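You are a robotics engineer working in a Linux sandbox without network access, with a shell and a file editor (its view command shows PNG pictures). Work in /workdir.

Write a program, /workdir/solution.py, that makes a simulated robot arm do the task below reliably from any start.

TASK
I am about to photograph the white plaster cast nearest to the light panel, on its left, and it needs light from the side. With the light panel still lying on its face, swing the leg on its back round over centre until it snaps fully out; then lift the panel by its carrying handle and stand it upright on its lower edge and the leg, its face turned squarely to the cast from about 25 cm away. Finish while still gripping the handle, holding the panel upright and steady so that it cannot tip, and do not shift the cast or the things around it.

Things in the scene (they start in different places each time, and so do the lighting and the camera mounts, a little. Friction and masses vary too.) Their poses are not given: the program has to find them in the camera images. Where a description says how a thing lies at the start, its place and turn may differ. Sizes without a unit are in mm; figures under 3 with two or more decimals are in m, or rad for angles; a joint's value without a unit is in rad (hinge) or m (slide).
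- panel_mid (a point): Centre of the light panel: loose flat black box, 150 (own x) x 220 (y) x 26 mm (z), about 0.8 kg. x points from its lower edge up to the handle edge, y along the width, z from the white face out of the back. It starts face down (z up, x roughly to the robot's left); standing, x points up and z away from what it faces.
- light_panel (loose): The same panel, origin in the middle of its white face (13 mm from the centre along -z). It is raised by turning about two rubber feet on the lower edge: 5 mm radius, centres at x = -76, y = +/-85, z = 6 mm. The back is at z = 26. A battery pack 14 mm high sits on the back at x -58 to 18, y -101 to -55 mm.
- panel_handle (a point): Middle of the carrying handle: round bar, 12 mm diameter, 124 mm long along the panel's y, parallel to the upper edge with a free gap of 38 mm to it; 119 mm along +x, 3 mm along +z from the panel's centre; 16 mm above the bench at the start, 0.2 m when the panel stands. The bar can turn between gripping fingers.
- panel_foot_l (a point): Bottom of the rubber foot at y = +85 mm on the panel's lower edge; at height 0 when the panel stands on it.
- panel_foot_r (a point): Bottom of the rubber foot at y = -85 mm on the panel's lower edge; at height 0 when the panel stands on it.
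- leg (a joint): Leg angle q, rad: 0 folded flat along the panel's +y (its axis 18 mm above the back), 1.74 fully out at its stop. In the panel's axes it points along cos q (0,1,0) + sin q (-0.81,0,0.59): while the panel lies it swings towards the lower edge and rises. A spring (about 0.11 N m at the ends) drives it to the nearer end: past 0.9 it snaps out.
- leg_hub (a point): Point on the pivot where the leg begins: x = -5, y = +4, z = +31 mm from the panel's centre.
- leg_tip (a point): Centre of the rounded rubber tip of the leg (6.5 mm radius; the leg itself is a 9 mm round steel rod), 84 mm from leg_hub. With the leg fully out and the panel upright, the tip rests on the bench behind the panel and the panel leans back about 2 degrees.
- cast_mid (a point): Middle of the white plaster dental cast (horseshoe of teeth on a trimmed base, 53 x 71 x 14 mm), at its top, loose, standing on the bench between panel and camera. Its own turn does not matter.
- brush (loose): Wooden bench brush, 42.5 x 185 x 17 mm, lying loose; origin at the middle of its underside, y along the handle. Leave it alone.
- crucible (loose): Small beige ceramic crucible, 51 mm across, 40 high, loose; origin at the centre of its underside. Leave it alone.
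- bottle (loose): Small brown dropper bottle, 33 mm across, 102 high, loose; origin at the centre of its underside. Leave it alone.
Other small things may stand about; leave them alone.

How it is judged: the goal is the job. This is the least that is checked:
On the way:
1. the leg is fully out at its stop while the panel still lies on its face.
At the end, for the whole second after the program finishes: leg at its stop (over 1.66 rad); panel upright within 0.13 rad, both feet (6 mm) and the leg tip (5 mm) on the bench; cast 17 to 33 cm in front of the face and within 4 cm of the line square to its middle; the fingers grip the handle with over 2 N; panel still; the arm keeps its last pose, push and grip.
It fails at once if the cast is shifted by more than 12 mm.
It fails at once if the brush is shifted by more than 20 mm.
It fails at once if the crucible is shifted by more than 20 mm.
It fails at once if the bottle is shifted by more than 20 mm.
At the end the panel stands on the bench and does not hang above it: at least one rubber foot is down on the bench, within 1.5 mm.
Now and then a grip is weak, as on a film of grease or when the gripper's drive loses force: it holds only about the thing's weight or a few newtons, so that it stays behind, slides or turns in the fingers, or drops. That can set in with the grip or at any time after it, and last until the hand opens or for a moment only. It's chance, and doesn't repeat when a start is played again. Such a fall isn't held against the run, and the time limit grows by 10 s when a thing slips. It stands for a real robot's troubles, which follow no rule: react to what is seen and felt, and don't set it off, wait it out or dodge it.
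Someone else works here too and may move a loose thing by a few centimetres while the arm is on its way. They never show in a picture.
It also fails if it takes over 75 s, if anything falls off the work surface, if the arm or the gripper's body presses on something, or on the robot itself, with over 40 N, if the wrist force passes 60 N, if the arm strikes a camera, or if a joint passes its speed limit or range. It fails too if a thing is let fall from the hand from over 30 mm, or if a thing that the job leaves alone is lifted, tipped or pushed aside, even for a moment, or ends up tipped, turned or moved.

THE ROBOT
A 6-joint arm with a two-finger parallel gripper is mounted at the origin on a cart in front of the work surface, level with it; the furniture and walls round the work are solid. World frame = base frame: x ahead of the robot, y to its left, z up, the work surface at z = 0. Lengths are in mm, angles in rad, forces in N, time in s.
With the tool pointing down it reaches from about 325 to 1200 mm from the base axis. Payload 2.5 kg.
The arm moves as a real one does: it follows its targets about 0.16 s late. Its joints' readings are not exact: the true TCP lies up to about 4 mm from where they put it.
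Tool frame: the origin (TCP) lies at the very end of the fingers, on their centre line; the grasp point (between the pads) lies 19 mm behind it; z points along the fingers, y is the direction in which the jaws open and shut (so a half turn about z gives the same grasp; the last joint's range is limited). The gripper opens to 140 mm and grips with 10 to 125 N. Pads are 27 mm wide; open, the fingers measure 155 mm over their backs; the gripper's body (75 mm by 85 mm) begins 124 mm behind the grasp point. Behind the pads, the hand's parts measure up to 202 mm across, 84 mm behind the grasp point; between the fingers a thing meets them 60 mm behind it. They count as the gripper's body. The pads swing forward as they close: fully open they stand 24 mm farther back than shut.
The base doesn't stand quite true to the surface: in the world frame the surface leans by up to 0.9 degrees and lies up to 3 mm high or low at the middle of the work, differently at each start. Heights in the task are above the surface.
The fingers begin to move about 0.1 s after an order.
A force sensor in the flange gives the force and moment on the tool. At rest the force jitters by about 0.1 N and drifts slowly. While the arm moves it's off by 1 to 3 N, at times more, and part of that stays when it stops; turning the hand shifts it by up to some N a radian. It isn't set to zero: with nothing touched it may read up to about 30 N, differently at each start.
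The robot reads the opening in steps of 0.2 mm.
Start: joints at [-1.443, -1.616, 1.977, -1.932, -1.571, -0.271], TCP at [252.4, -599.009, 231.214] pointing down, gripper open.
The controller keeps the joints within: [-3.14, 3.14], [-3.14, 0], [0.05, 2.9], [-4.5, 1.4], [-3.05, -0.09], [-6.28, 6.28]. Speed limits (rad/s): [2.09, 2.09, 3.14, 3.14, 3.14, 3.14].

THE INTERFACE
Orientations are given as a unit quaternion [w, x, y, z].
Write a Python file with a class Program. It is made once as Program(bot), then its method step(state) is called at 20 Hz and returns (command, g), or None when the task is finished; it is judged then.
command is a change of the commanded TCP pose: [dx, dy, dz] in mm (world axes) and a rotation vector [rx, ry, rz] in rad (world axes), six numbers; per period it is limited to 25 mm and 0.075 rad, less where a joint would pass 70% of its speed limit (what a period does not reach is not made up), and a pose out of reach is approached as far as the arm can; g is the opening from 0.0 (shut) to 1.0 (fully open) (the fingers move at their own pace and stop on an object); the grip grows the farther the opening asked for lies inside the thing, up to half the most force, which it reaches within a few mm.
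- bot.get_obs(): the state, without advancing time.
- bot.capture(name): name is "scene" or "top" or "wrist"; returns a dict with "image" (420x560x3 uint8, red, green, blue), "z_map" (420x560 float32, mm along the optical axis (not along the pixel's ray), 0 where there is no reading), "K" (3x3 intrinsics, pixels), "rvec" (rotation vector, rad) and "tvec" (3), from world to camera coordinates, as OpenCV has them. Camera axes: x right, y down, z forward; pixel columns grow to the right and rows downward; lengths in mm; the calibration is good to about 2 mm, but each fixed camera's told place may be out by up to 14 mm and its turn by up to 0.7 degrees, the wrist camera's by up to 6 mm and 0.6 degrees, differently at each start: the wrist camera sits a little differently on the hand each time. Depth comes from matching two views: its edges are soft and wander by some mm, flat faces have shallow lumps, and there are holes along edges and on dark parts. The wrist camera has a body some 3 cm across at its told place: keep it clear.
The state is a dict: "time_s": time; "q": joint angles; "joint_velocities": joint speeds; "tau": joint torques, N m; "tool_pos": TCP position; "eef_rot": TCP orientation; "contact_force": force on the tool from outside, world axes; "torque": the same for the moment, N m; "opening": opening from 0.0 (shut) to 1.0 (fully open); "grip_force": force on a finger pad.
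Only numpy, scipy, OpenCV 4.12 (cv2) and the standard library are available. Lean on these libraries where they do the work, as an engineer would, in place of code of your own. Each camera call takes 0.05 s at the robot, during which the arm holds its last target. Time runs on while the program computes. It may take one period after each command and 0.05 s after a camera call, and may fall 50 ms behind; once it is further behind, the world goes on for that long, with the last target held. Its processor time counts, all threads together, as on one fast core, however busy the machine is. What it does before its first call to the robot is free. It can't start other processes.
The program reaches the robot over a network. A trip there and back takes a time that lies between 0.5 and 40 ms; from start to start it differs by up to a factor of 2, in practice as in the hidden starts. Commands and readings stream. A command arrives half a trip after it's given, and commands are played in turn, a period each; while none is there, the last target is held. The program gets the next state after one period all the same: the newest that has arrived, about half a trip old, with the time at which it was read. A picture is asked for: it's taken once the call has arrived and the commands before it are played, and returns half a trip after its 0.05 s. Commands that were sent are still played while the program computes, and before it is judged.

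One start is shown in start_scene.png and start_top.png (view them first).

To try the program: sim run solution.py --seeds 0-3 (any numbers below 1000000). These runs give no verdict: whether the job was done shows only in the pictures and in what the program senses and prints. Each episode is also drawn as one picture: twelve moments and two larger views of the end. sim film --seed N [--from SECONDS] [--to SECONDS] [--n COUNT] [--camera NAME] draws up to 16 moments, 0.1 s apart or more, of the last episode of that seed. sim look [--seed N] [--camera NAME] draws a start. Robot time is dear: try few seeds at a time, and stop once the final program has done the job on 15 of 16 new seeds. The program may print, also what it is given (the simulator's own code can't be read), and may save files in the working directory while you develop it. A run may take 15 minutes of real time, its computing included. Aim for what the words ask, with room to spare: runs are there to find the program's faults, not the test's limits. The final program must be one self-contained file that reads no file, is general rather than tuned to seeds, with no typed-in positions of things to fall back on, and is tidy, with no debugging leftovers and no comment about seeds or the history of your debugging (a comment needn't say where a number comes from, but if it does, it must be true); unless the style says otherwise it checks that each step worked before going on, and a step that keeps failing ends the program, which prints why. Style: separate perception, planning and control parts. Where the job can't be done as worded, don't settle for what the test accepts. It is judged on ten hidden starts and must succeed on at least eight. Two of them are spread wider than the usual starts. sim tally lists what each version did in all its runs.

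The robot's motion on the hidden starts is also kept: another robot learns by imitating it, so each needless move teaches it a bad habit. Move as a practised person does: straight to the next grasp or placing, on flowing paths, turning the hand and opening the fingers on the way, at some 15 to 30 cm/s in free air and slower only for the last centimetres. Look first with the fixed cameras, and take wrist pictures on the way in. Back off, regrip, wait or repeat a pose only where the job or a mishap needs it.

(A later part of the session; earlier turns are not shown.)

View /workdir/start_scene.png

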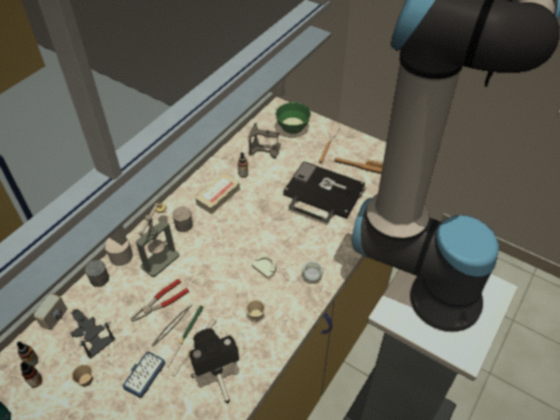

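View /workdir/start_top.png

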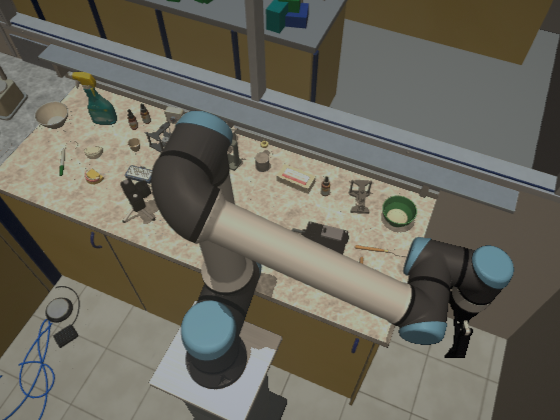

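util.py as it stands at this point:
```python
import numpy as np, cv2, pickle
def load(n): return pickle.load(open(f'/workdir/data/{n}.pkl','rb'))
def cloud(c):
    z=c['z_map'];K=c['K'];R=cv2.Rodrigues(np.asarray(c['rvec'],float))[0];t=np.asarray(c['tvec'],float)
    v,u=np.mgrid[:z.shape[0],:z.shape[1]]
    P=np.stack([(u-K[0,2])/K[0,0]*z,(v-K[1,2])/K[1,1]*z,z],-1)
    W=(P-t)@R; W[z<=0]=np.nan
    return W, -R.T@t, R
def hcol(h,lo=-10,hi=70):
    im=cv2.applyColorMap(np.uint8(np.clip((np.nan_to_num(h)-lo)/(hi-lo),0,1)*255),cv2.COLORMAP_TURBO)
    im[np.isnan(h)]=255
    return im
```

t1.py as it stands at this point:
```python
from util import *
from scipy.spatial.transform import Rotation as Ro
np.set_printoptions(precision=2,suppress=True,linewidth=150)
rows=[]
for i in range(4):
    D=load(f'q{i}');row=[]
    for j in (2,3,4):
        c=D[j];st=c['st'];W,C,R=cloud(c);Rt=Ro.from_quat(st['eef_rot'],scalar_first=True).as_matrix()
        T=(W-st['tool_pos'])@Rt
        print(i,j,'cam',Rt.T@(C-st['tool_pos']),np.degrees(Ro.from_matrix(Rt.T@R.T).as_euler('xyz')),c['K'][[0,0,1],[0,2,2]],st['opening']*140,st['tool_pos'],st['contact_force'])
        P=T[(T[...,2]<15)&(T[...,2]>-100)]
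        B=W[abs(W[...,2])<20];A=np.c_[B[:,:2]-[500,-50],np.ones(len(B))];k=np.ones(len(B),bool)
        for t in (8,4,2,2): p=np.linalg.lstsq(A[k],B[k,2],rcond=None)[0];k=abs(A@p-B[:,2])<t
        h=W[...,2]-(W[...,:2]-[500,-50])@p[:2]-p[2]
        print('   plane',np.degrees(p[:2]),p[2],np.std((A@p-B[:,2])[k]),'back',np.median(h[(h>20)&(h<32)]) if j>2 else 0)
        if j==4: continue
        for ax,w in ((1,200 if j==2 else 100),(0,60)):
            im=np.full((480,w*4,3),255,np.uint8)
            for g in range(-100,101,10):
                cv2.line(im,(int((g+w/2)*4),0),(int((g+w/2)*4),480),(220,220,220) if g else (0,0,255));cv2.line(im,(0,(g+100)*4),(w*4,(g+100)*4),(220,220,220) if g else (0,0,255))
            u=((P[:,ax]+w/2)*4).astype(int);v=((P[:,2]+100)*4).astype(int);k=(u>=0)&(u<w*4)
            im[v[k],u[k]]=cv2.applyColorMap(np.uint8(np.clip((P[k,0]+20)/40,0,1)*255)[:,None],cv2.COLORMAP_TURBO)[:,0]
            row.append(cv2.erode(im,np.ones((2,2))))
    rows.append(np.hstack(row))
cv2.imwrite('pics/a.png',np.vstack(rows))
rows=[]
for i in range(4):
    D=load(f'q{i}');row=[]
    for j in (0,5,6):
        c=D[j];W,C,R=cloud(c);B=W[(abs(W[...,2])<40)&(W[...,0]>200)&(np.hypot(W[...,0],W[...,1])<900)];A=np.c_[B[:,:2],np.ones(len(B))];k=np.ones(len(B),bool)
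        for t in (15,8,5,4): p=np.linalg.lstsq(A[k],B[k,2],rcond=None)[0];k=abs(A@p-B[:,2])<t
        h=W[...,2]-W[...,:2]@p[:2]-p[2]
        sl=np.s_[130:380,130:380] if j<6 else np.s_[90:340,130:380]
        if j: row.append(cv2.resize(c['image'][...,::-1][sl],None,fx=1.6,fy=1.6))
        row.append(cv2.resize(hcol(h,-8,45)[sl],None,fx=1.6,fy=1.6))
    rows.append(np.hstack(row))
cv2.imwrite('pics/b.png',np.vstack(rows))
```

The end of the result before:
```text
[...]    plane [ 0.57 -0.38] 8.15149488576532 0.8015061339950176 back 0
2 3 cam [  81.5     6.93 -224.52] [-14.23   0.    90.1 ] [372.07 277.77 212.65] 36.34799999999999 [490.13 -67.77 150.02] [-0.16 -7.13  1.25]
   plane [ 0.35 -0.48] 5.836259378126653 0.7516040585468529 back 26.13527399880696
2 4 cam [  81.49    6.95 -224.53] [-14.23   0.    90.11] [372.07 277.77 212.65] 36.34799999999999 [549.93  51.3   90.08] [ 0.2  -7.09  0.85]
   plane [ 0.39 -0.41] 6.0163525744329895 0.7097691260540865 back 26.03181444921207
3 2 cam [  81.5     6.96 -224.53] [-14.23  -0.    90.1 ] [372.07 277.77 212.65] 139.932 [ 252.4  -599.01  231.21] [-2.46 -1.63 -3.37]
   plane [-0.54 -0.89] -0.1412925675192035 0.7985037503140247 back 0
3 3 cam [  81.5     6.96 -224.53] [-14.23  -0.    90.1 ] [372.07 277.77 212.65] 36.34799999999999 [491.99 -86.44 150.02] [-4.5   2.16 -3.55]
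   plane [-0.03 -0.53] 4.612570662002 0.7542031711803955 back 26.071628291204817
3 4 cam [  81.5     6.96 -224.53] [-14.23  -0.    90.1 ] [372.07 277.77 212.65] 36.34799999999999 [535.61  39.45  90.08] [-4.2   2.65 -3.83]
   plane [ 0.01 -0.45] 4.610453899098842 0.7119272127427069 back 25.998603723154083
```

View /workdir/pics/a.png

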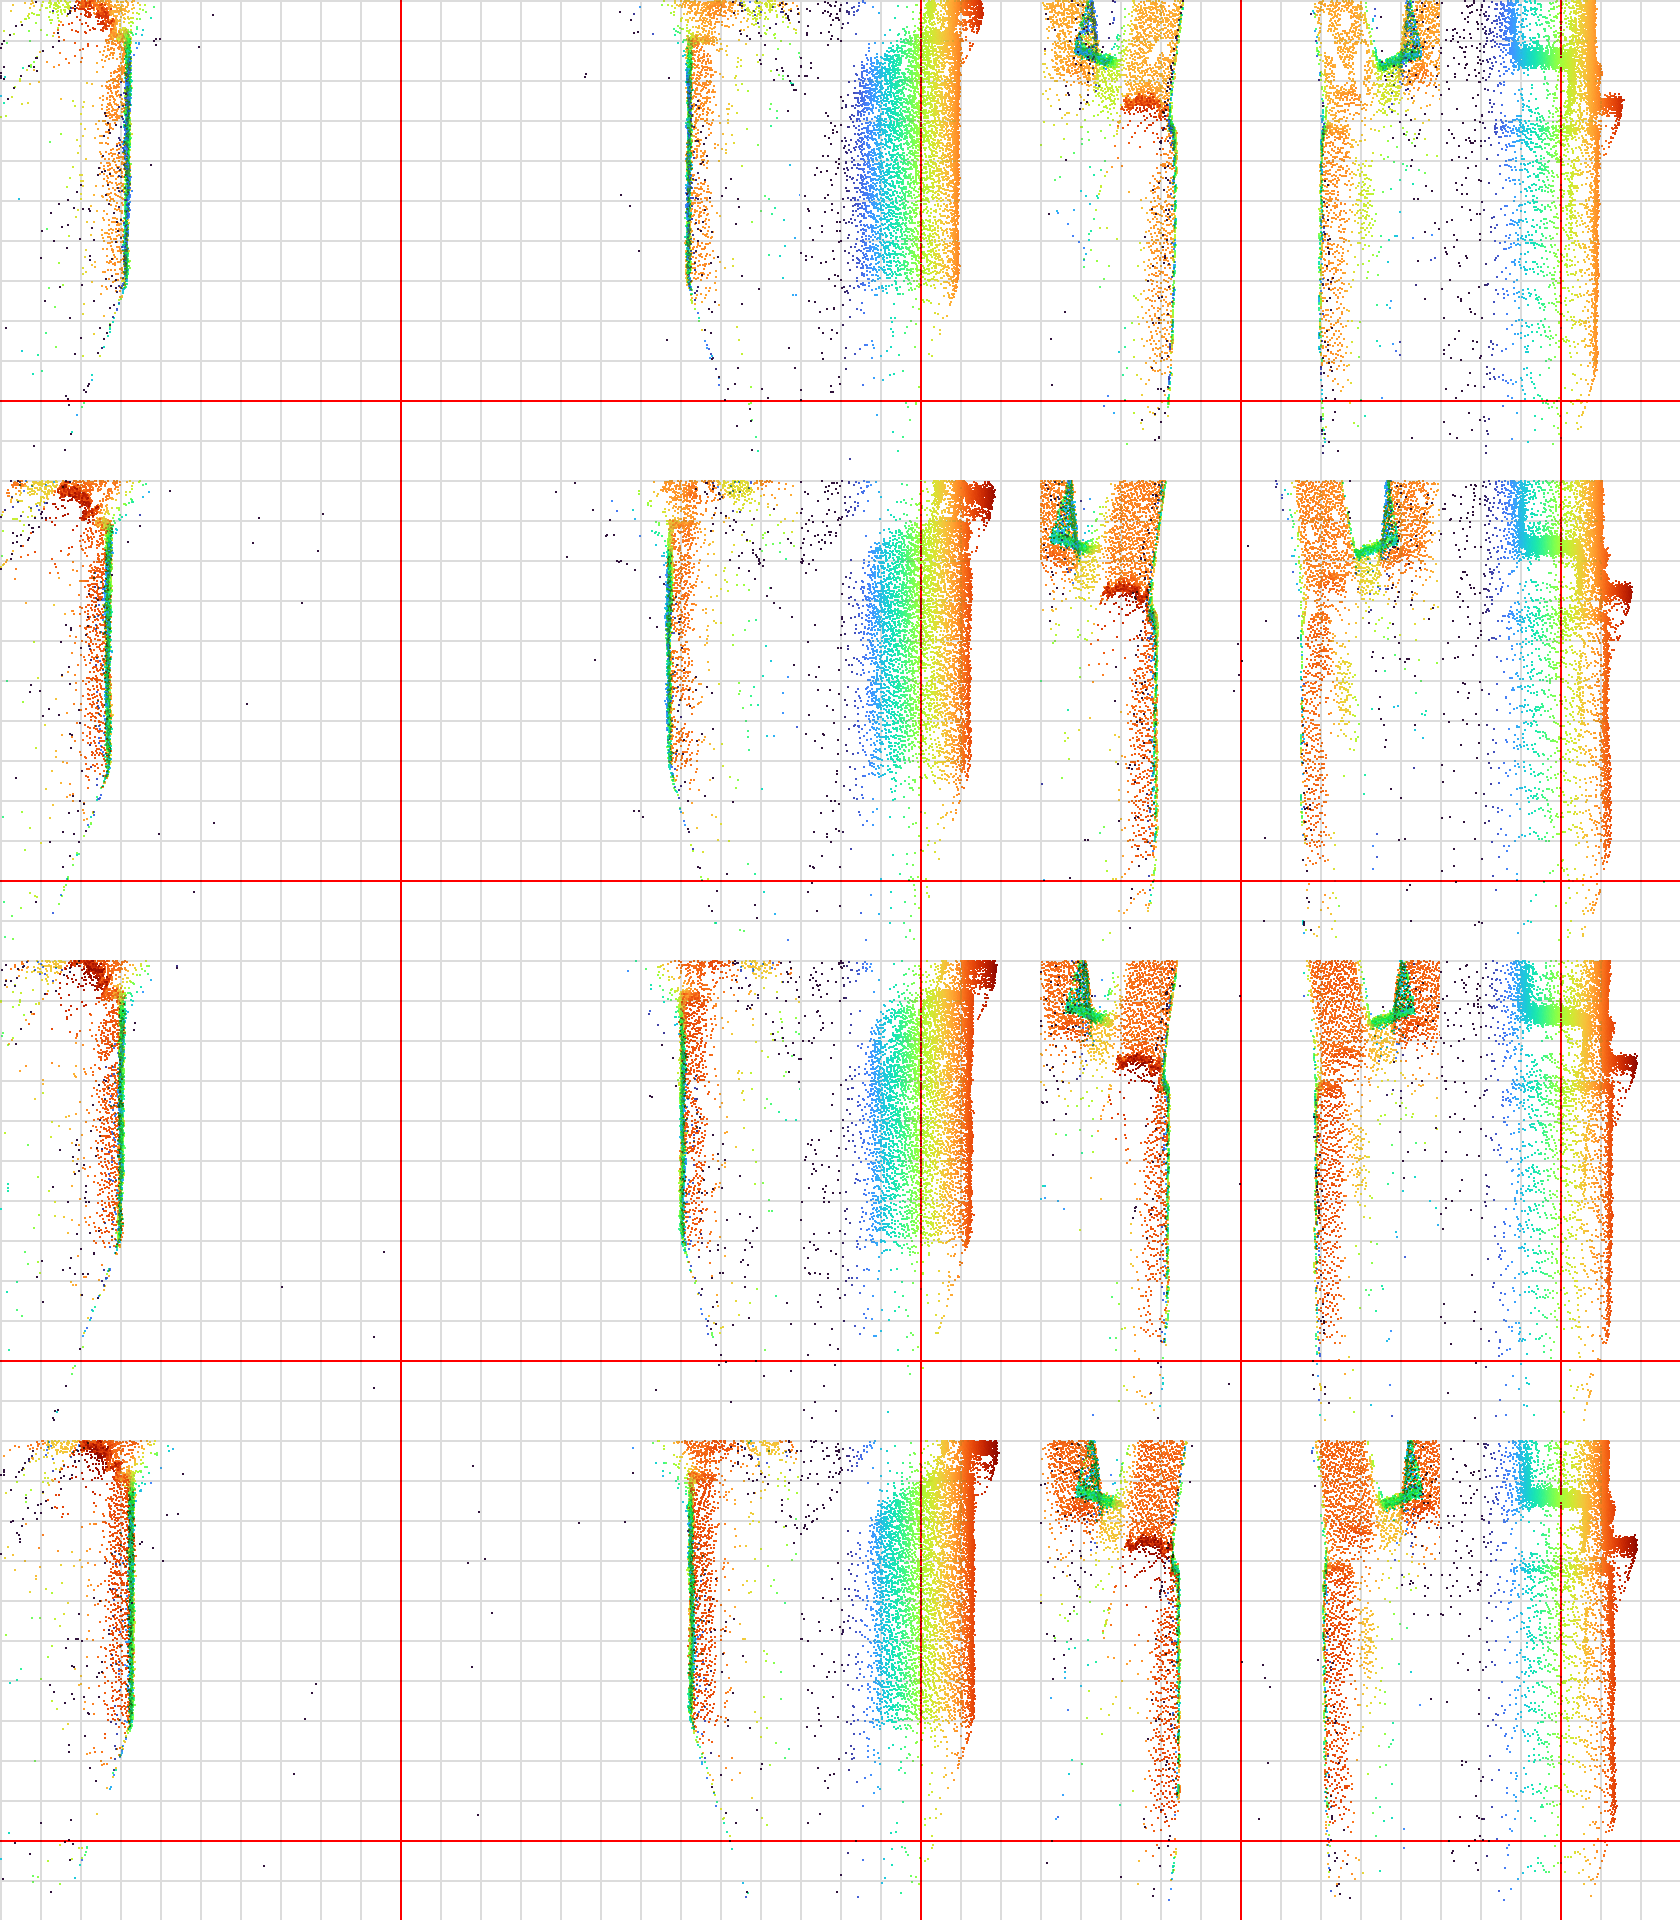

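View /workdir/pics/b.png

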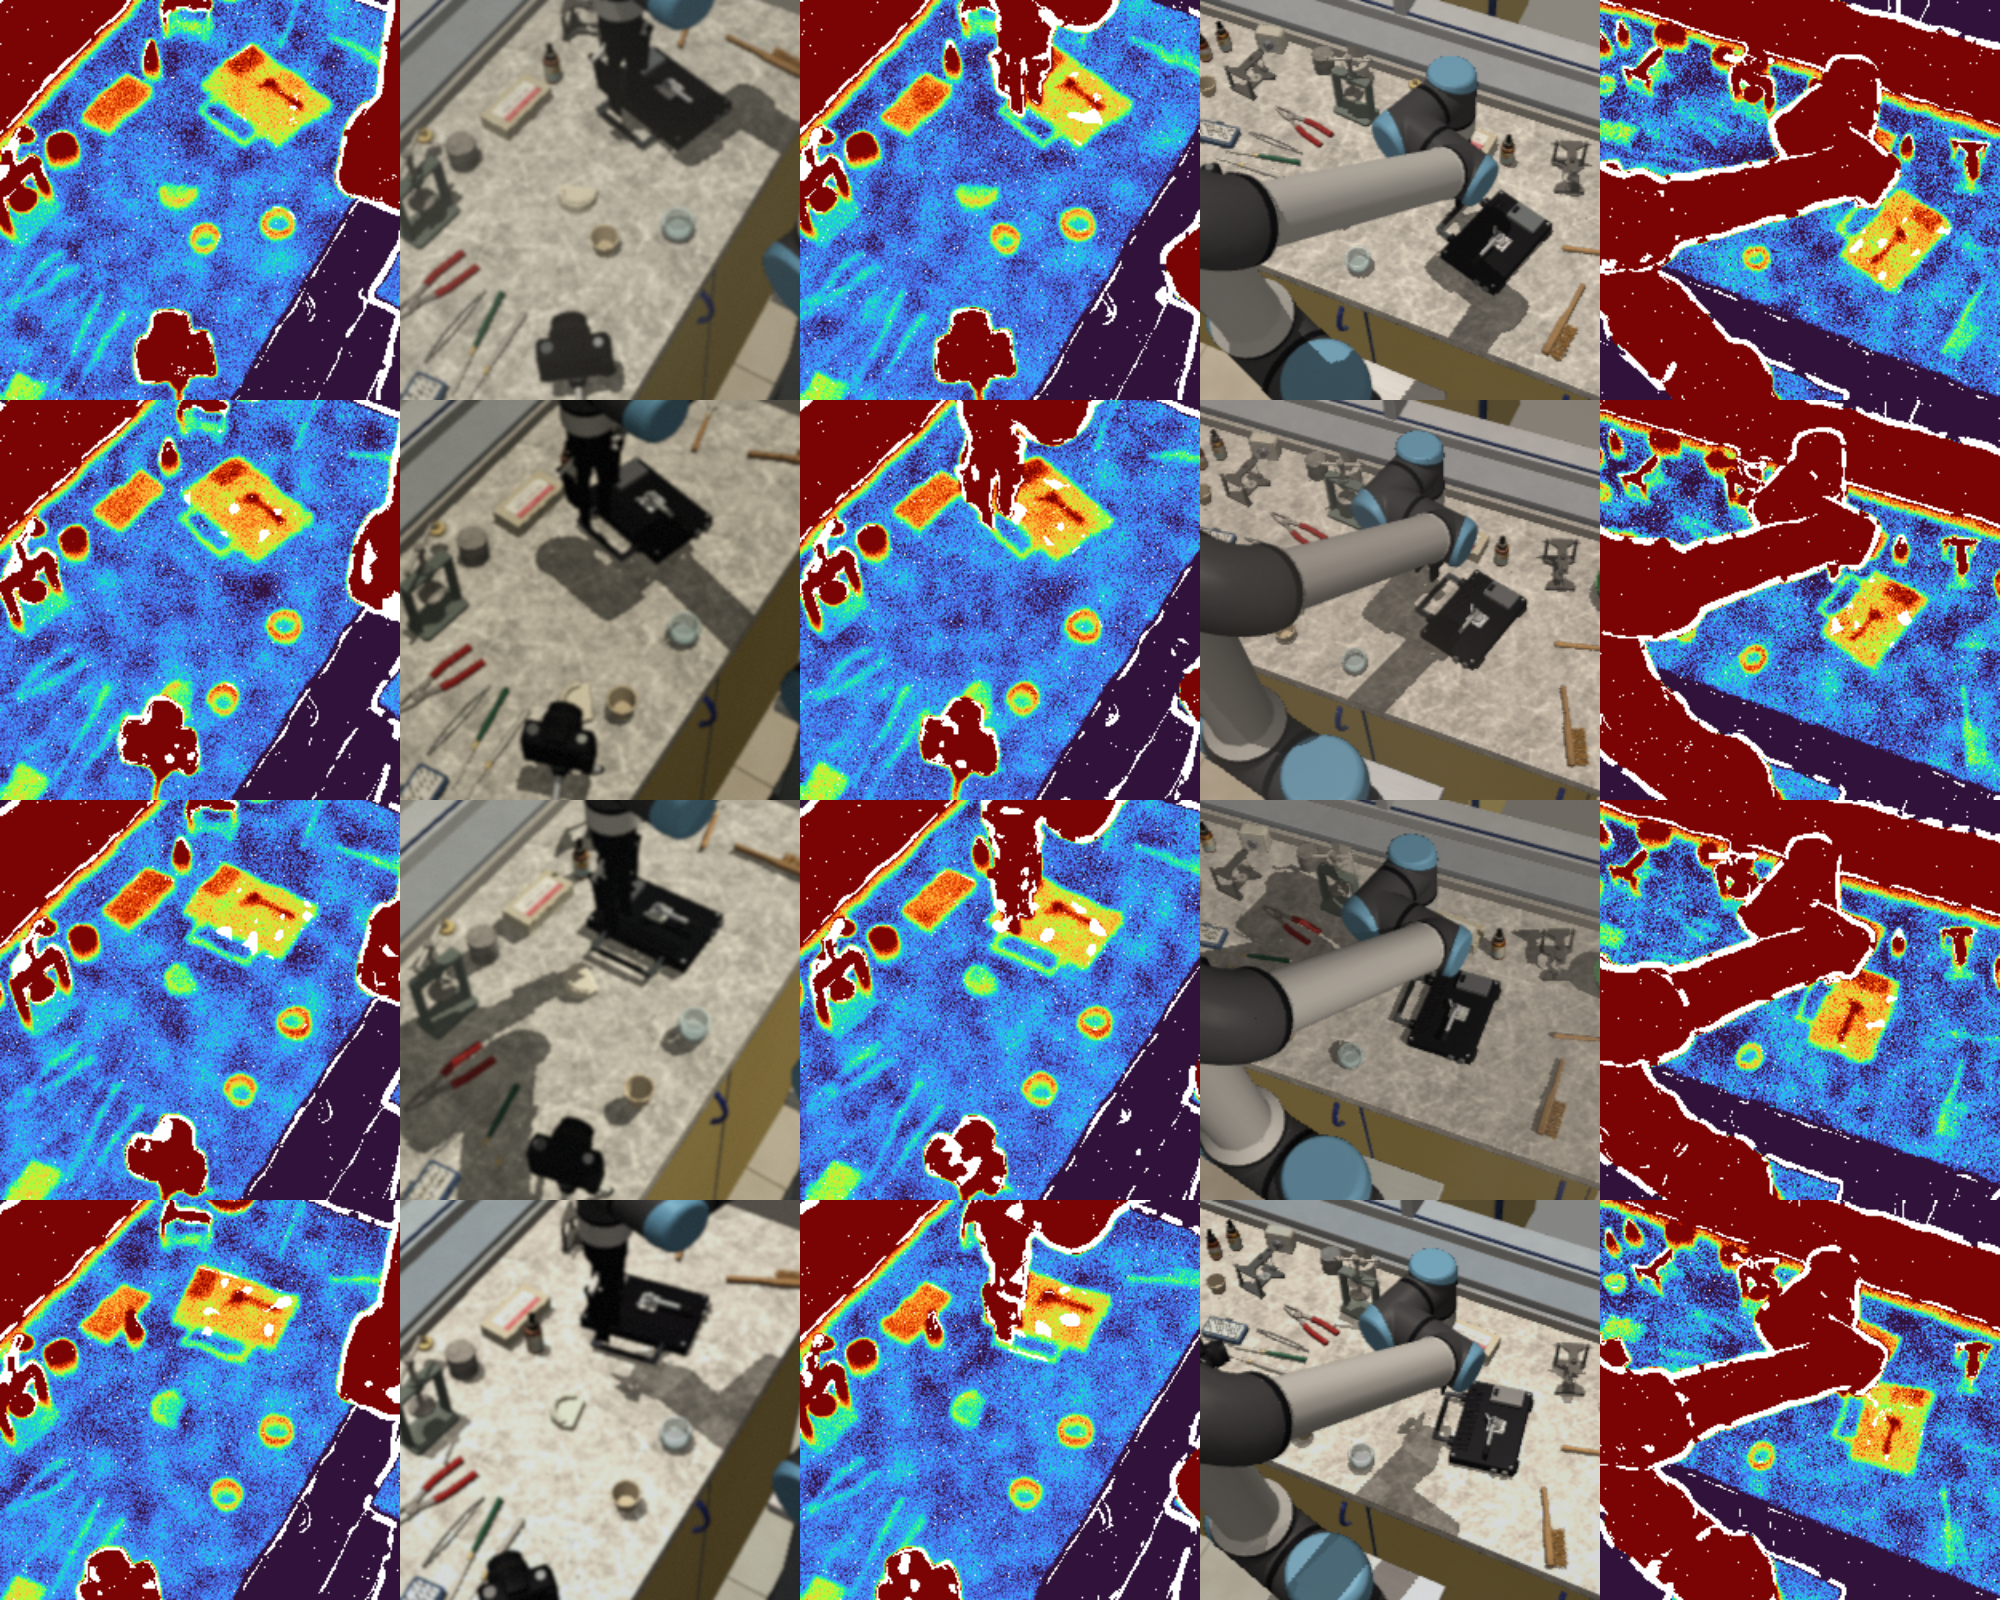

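```bash
cd /workdir; mkdir -p src; cat > src/a_perc.py <<'E'
"""Swing out a light panel's leg, then stand the panel up facing the plaster cast.

Lengths are in mm, angles in rad, forces in N and times in s.
"""
from collections import deque
from dataclasses import dataclass

import cv2
import numpy as np
from scipy.optimize import least_squares
from scipy.spatial.transform import Rotation

# ----------------------------------------------------------------------------
# Geometry
# ----------------------------------------------------------------------------

UP = np.array([0.0, 0.0, 1.0])

# The panel in its own axes, from its centre.
BODY_HALF = np.array([75.0, 110.0, 13.0])
BATTERY_MID = np.array([-20.0, -78.0, 20.0])
BATTERY_HALF = np.array([38.0, 23.0, 7.0])
FACE = np.array([0.0, 0.0, -13.0])
HANDLE = np.array([119.0, 0.0, 3.0])
BAR_RADIUS = 6.0
BAR_HALF = 62.0
FEET = np.array([[-76.0, 85.0, -7.0], [-76.0, -85.0, -7.0]])
PIVOT = FEET.mean(axis=0)
FOOT_RADIUS = 5.0
HUB = np.array([-5.0, 4.0, 31.0])
LEG_LENGTH = 84.0
LEG_RADIUS = 4.5
LEG_TIP_RADIUS = 6.5
LEG_STOP = 1.74

# The hand in the tool frame.
MAX_OPENING = 140.0
PAD_HALF_WIDTH = 13.5
FINGER_THICKNESS = 7.5
FINGER_SIDE_X = 11.0        # side face of the fingers that the wrist camera sees
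KNUCKLE_Z = -95.0           # ledge above that face, with the hand fully open


def leg_point(angle, radius=LEG_LENGTH):
    """Point on the leg's axis, in the panel's axes."""
    direction = np.array([-0.81 * np.sin(angle), np.cos(angle), 0.59 * np.sin(angle)])
    return HUB + radius * direction


LEG_TIP = leg_point(LEG_STOP)
# How far the panel is raised from its face when it rests on both feet and the leg.
STANDING = np.pi / 2 + np.arctan2(LEG_TIP[0] - LEG_TIP_RADIUS - PIVOT[0] + FOOT_RADIUS,
                                  LEG_TIP[2] - PIVOT[2])


def wrap(angle):
    return (angle + np.pi) % (2 * np.pi) - np.pi


def level(heading):
    """Horizontal unit vector."""
    return np.array([np.cos(heading), np.sin(heading), 0.0])


@dataclass
class Panel:
    """Pose of the panel: its axes (columns) and its centre in the world."""
    axes: np.ndarray
    centre: np.ndarray

    @classmethod
    def on_bench(cls, bench, pivot, heading, raised):
        """The panel with its feet on the bench at `pivot`, raised from its face by an angle."""
        lean = Rotation.from_rotvec(np.cross(UP, bench.normal))
        axes = (lean * Rotation.from_euler("ZY", [heading, -raised])).as_matrix()
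        height = FOOT_RADIUS if raised > 0 else PIVOT[2] - FACE[2]
        return cls(axes, bench.above(pivot, height) - axes @ PIVOT)

    def to_world(self, points):
        return points @ self.axes.T + self.centre

    def to_own(self, points):
        return (points - self.centre) @ self.axes

    def moved(self, shift, turn=(0.0, 0.0, 0.0)):
        """The panel turned about the middle of its handle and shifted."""
        axes = cv2.Rodrigues(np.array(turn))[0] @ self.axes
        return Panel(axes, self.handle + shift - axes @ HANDLE)

    @property
    def handle(self):
        return self.to_world(HANDLE)

    @property
    def pivot(self):
        return self.to_world(PIVOT)

    @property
    def heading(self):
        """Where the handle points while it lies and the face looks once it stands."""
        return np.arctan2(-self.axes[0, 1], self.axes[1, 1])

    @property
    def raised(self):
        """0 on its face, pi/2 upright."""
        return np.arctan2(self.axes[2, 0], self.axes[2, 2])


@dataclass
class Bench:
    """The work surface, z = slope . (x, y) + offset."""
    slope: np.ndarray
    offset: float

    def height_of(self, points):
        return points @ np.append(-self.slope, 1.0).astype(points.dtype) - self.offset

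    def above(self, point, height):
        return np.append(point[:2], self.slope @ point[:2] + self.offset + height)

    @property
    def normal(self):
        return np.append(-self.slope, 1.0) / np.sqrt(1.0 + self.slope @ self.slope)


# ----------------------------------------------------------------------------
# Perception
# ----------------------------------------------------------------------------

# Plan-view grid over the space ahead of the cart.
CELL = 4.0
GRID_ORIGIN = np.array([180.0, -700.0])
GRID_SHAPE = (190, 350)


def cell_of(points):
    """Grid index of points; those off the grid land in its border cells."""
    index = np.rint((points[..., :2] - GRID_ORIGIN) / CELL).astype(int)
    return (np.clip(index[..., 0], 0, GRID_SHAPE[0] - 1),
            np.clip(index[..., 1], 0, GRID_SHAPE[1] - 1))


def thinned(points, count):
    return points[::max(1, len(points) // count)]


def unproject(shot, stride):
    """World point of each pixel, and a mask of those not in a hole or on a depth edge."""
    depth = cv2.medianBlur(shot["z_map"], 3)
    jump = cv2.morphologyEx(depth, cv2.MORPH_GRADIENT, np.ones((3, 3), np.uint8))
    depth, jump = depth[::stride, ::stride], jump[::stride, ::stride]
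    (fx, _, cx), (_, fy, cy), _ = np.float32(shot["K"])
    rows, cols = (stride * np.arange(n, dtype=np.float32) for n in depth.shape)
    seen = cv2.merge([depth * ((cols - cx) / fx), depth * ((rows[:, None] - cy) / fy), depth.copy()])
    to_world = cv2.Rodrigues(np.asarray(shot["rvec"], float))[0].T
    points = cv2.transform(seen, np.column_stack([to_world, -to_world @ shot["tvec"]]))
    return points, jump < 0.03 * depth


def fit_bench(points):
    """The plane through most of the points near z = 0."""
    points = thinned(points[np.abs(points[:, 2]) < 40.0], 3000).astype(float)
    design = np.column_stack([points[:, :2], np.ones(len(points))])
    error = points[:, 2] - np.percentile(points[:, 2], 25)
    for tolerance in (12.0, 9.0, 6.0, 4.0, 3.0):
        keep = np.abs(error) < tolerance
        plane = np.linalg.lstsq(design[keep], points[keep, 2], rcond=None)[0]
        error = points[:, 2] - design @ plane
    return Bench(plane[:2], float(plane[2]))


def wrist_camera_offset(shot, tool_pos, tool_axes):
    """Tool-frame shift that puts the open fingers, as pictured, where they really are."""
    points, good = unproject(shot, 1)
    x, y, z = ((points[good] - tool_pos) @ tool_axes).T
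    fingers = (np.abs(x) < 25.0) & (np.abs(np.abs(y) - MAX_OPENING / 2) < 25.0)
    pads = fingers & (z > -80.0) & (z < -40.0)
    if pads.sum() < 200:
        return None
    side = np.median(x[pads & (x > np.percentile(x[pads], 95) - 1.5)])
    inner = [y[pads & (x < side - 4.0) & (sign * y > 0)] for sign in (1, -1)]
    ledge = z[fingers & (y < 0) & (x > side + 2.5) & (np.abs(z - KNUCKLE_Z) < 15.0)]
    if min(len(inner[0]), len(inner[1]), len(ledge)) < 20:
        return None
    middle = (np.median(inner[0]) + np.median(inner[1])) / 2
    return np.array([FINGER_SIDE_X - side, -middle, KNUCKLE_Z - np.median(ledge)])
E
cat > t2.py <<'E'
exec(open('src/a_perc.py').read())
from util import *
np.set_printoptions(precision=2,suppress=True,linewidth=150)
rows=[]
for i in range(4):
    D=load(f'q{i}');c=D[2];st=c['st'];Rt=Rotation.from_quat(st['eef_rot'],scalar_first=True).as_matrix()
    o=wrist_camera_offset(c,st['tool_pos'],Rt);print(o)
    p,g=unproject(c,1);T=(p-st['tool_pos'])@Rt+o*[1,1,0];T[~g]=np.nan
    rows.append(cv2.resize(np.hstack([hcol(T[240:,:,2],-135,-75),hcol(T[240:,:,0],-20,20)]),None,fx=1.7,fy=1.7))
    for j in (3,4):
        c=D[j];st=c['st'];Rt=Rotation.from_quat(st['eef_rot'],scalar_first=True).as_matrix()
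        p,g=unproject(c,1);x,y,z=((p[g]-st['tool_pos'])@Rt+o).T
        k=(x>13.5)&(x<25)&(y<0)&(abs(z+75)<12);print('   ',k.sum(),np.median(z[k]))
cv2.imwrite('pics/a.png',np.vstack(rows))
E
python3 t2.py
```

View /workdir/pics/a.png

```text
[ 2.02 -1.94  2.54]
    222 -71.88070177570751
    199 -71.79015653784604
[-0.73  2.94  1.53]
    203 -70.85057109789415
    208 -70.67971531112877
[-1.2  -0.38  2.97]
    251 -71.75731304613386
    246 -71.58192588467139
[-1.77 -2.75  2.93]
    230 -71.04777524332383
    235 -71.05554268210315
```

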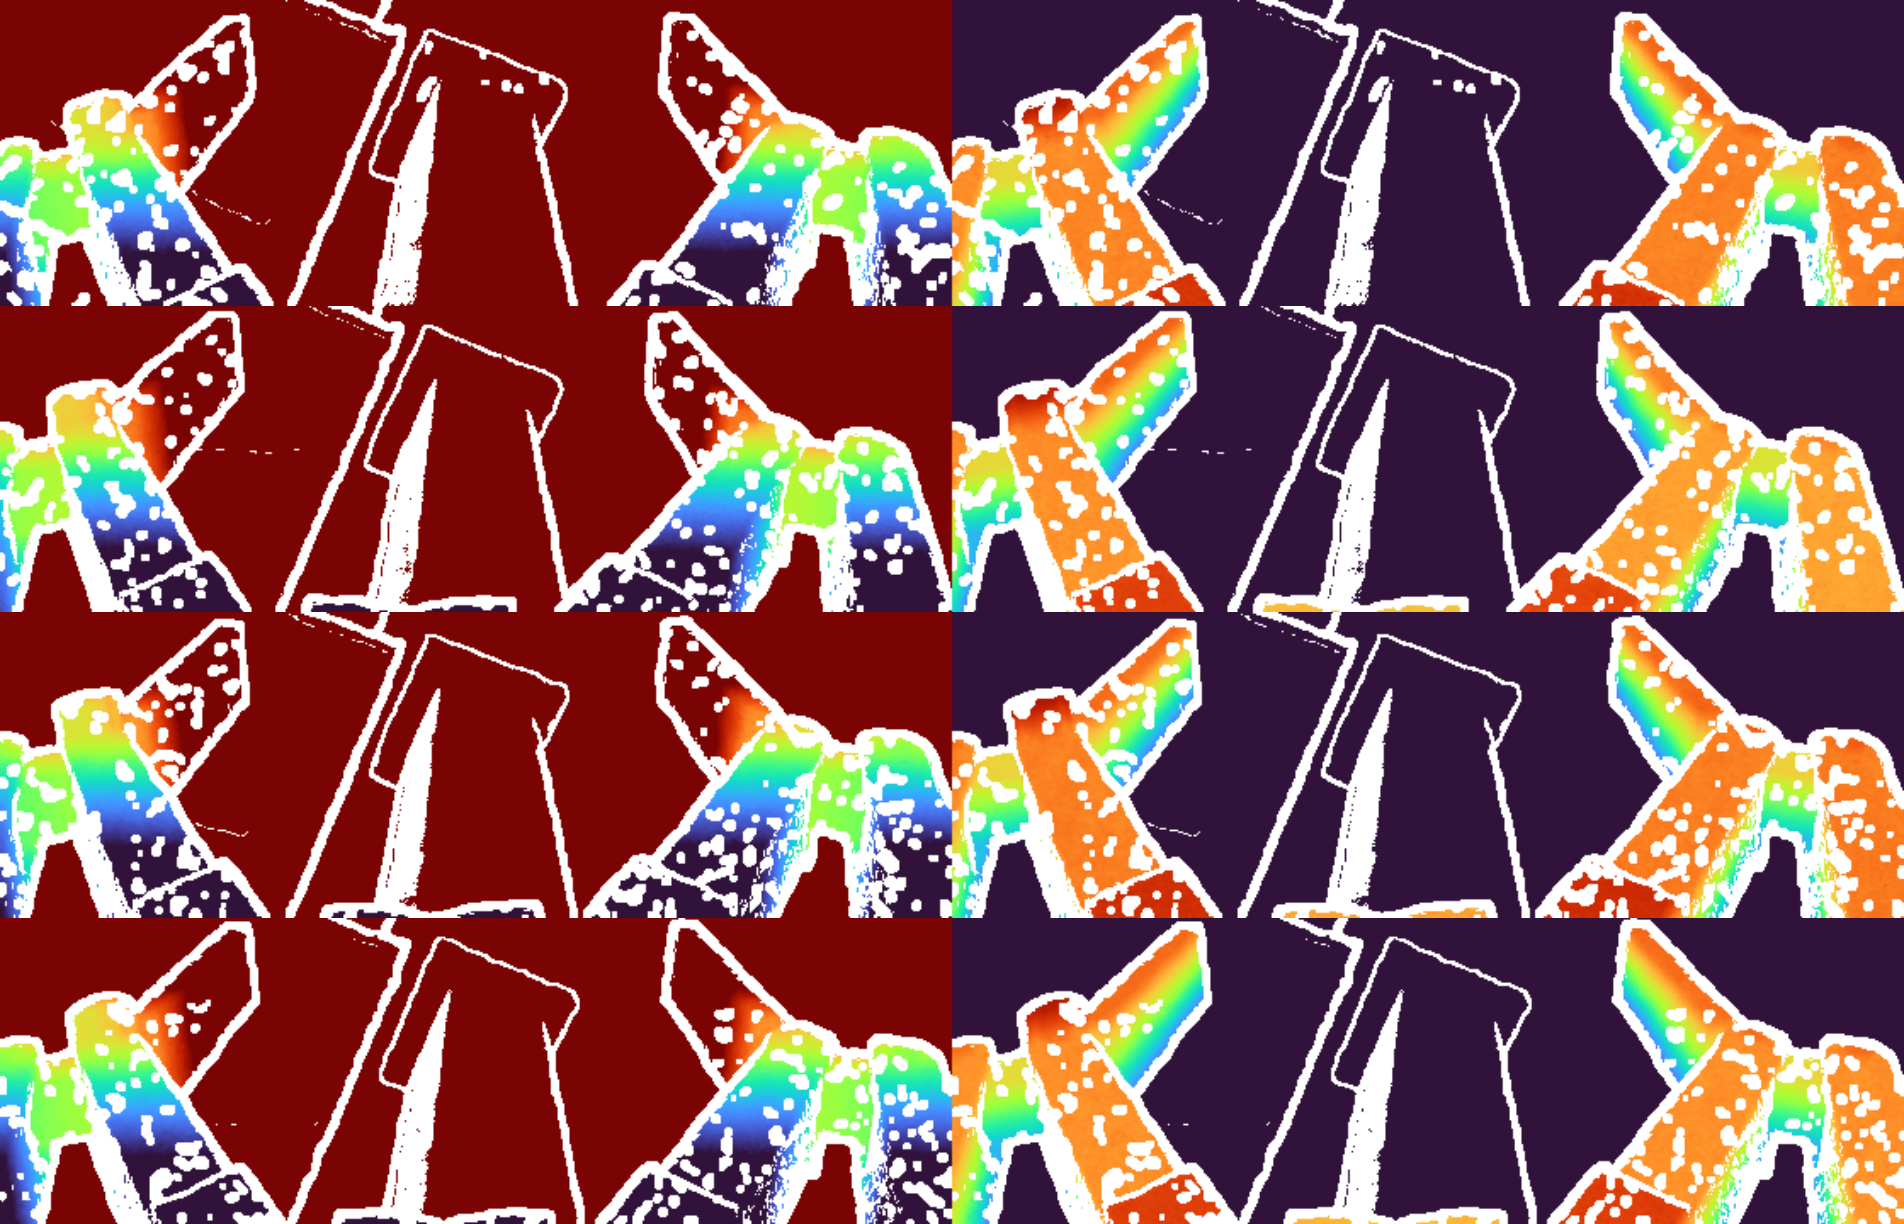

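View /workdir/pics/a.png

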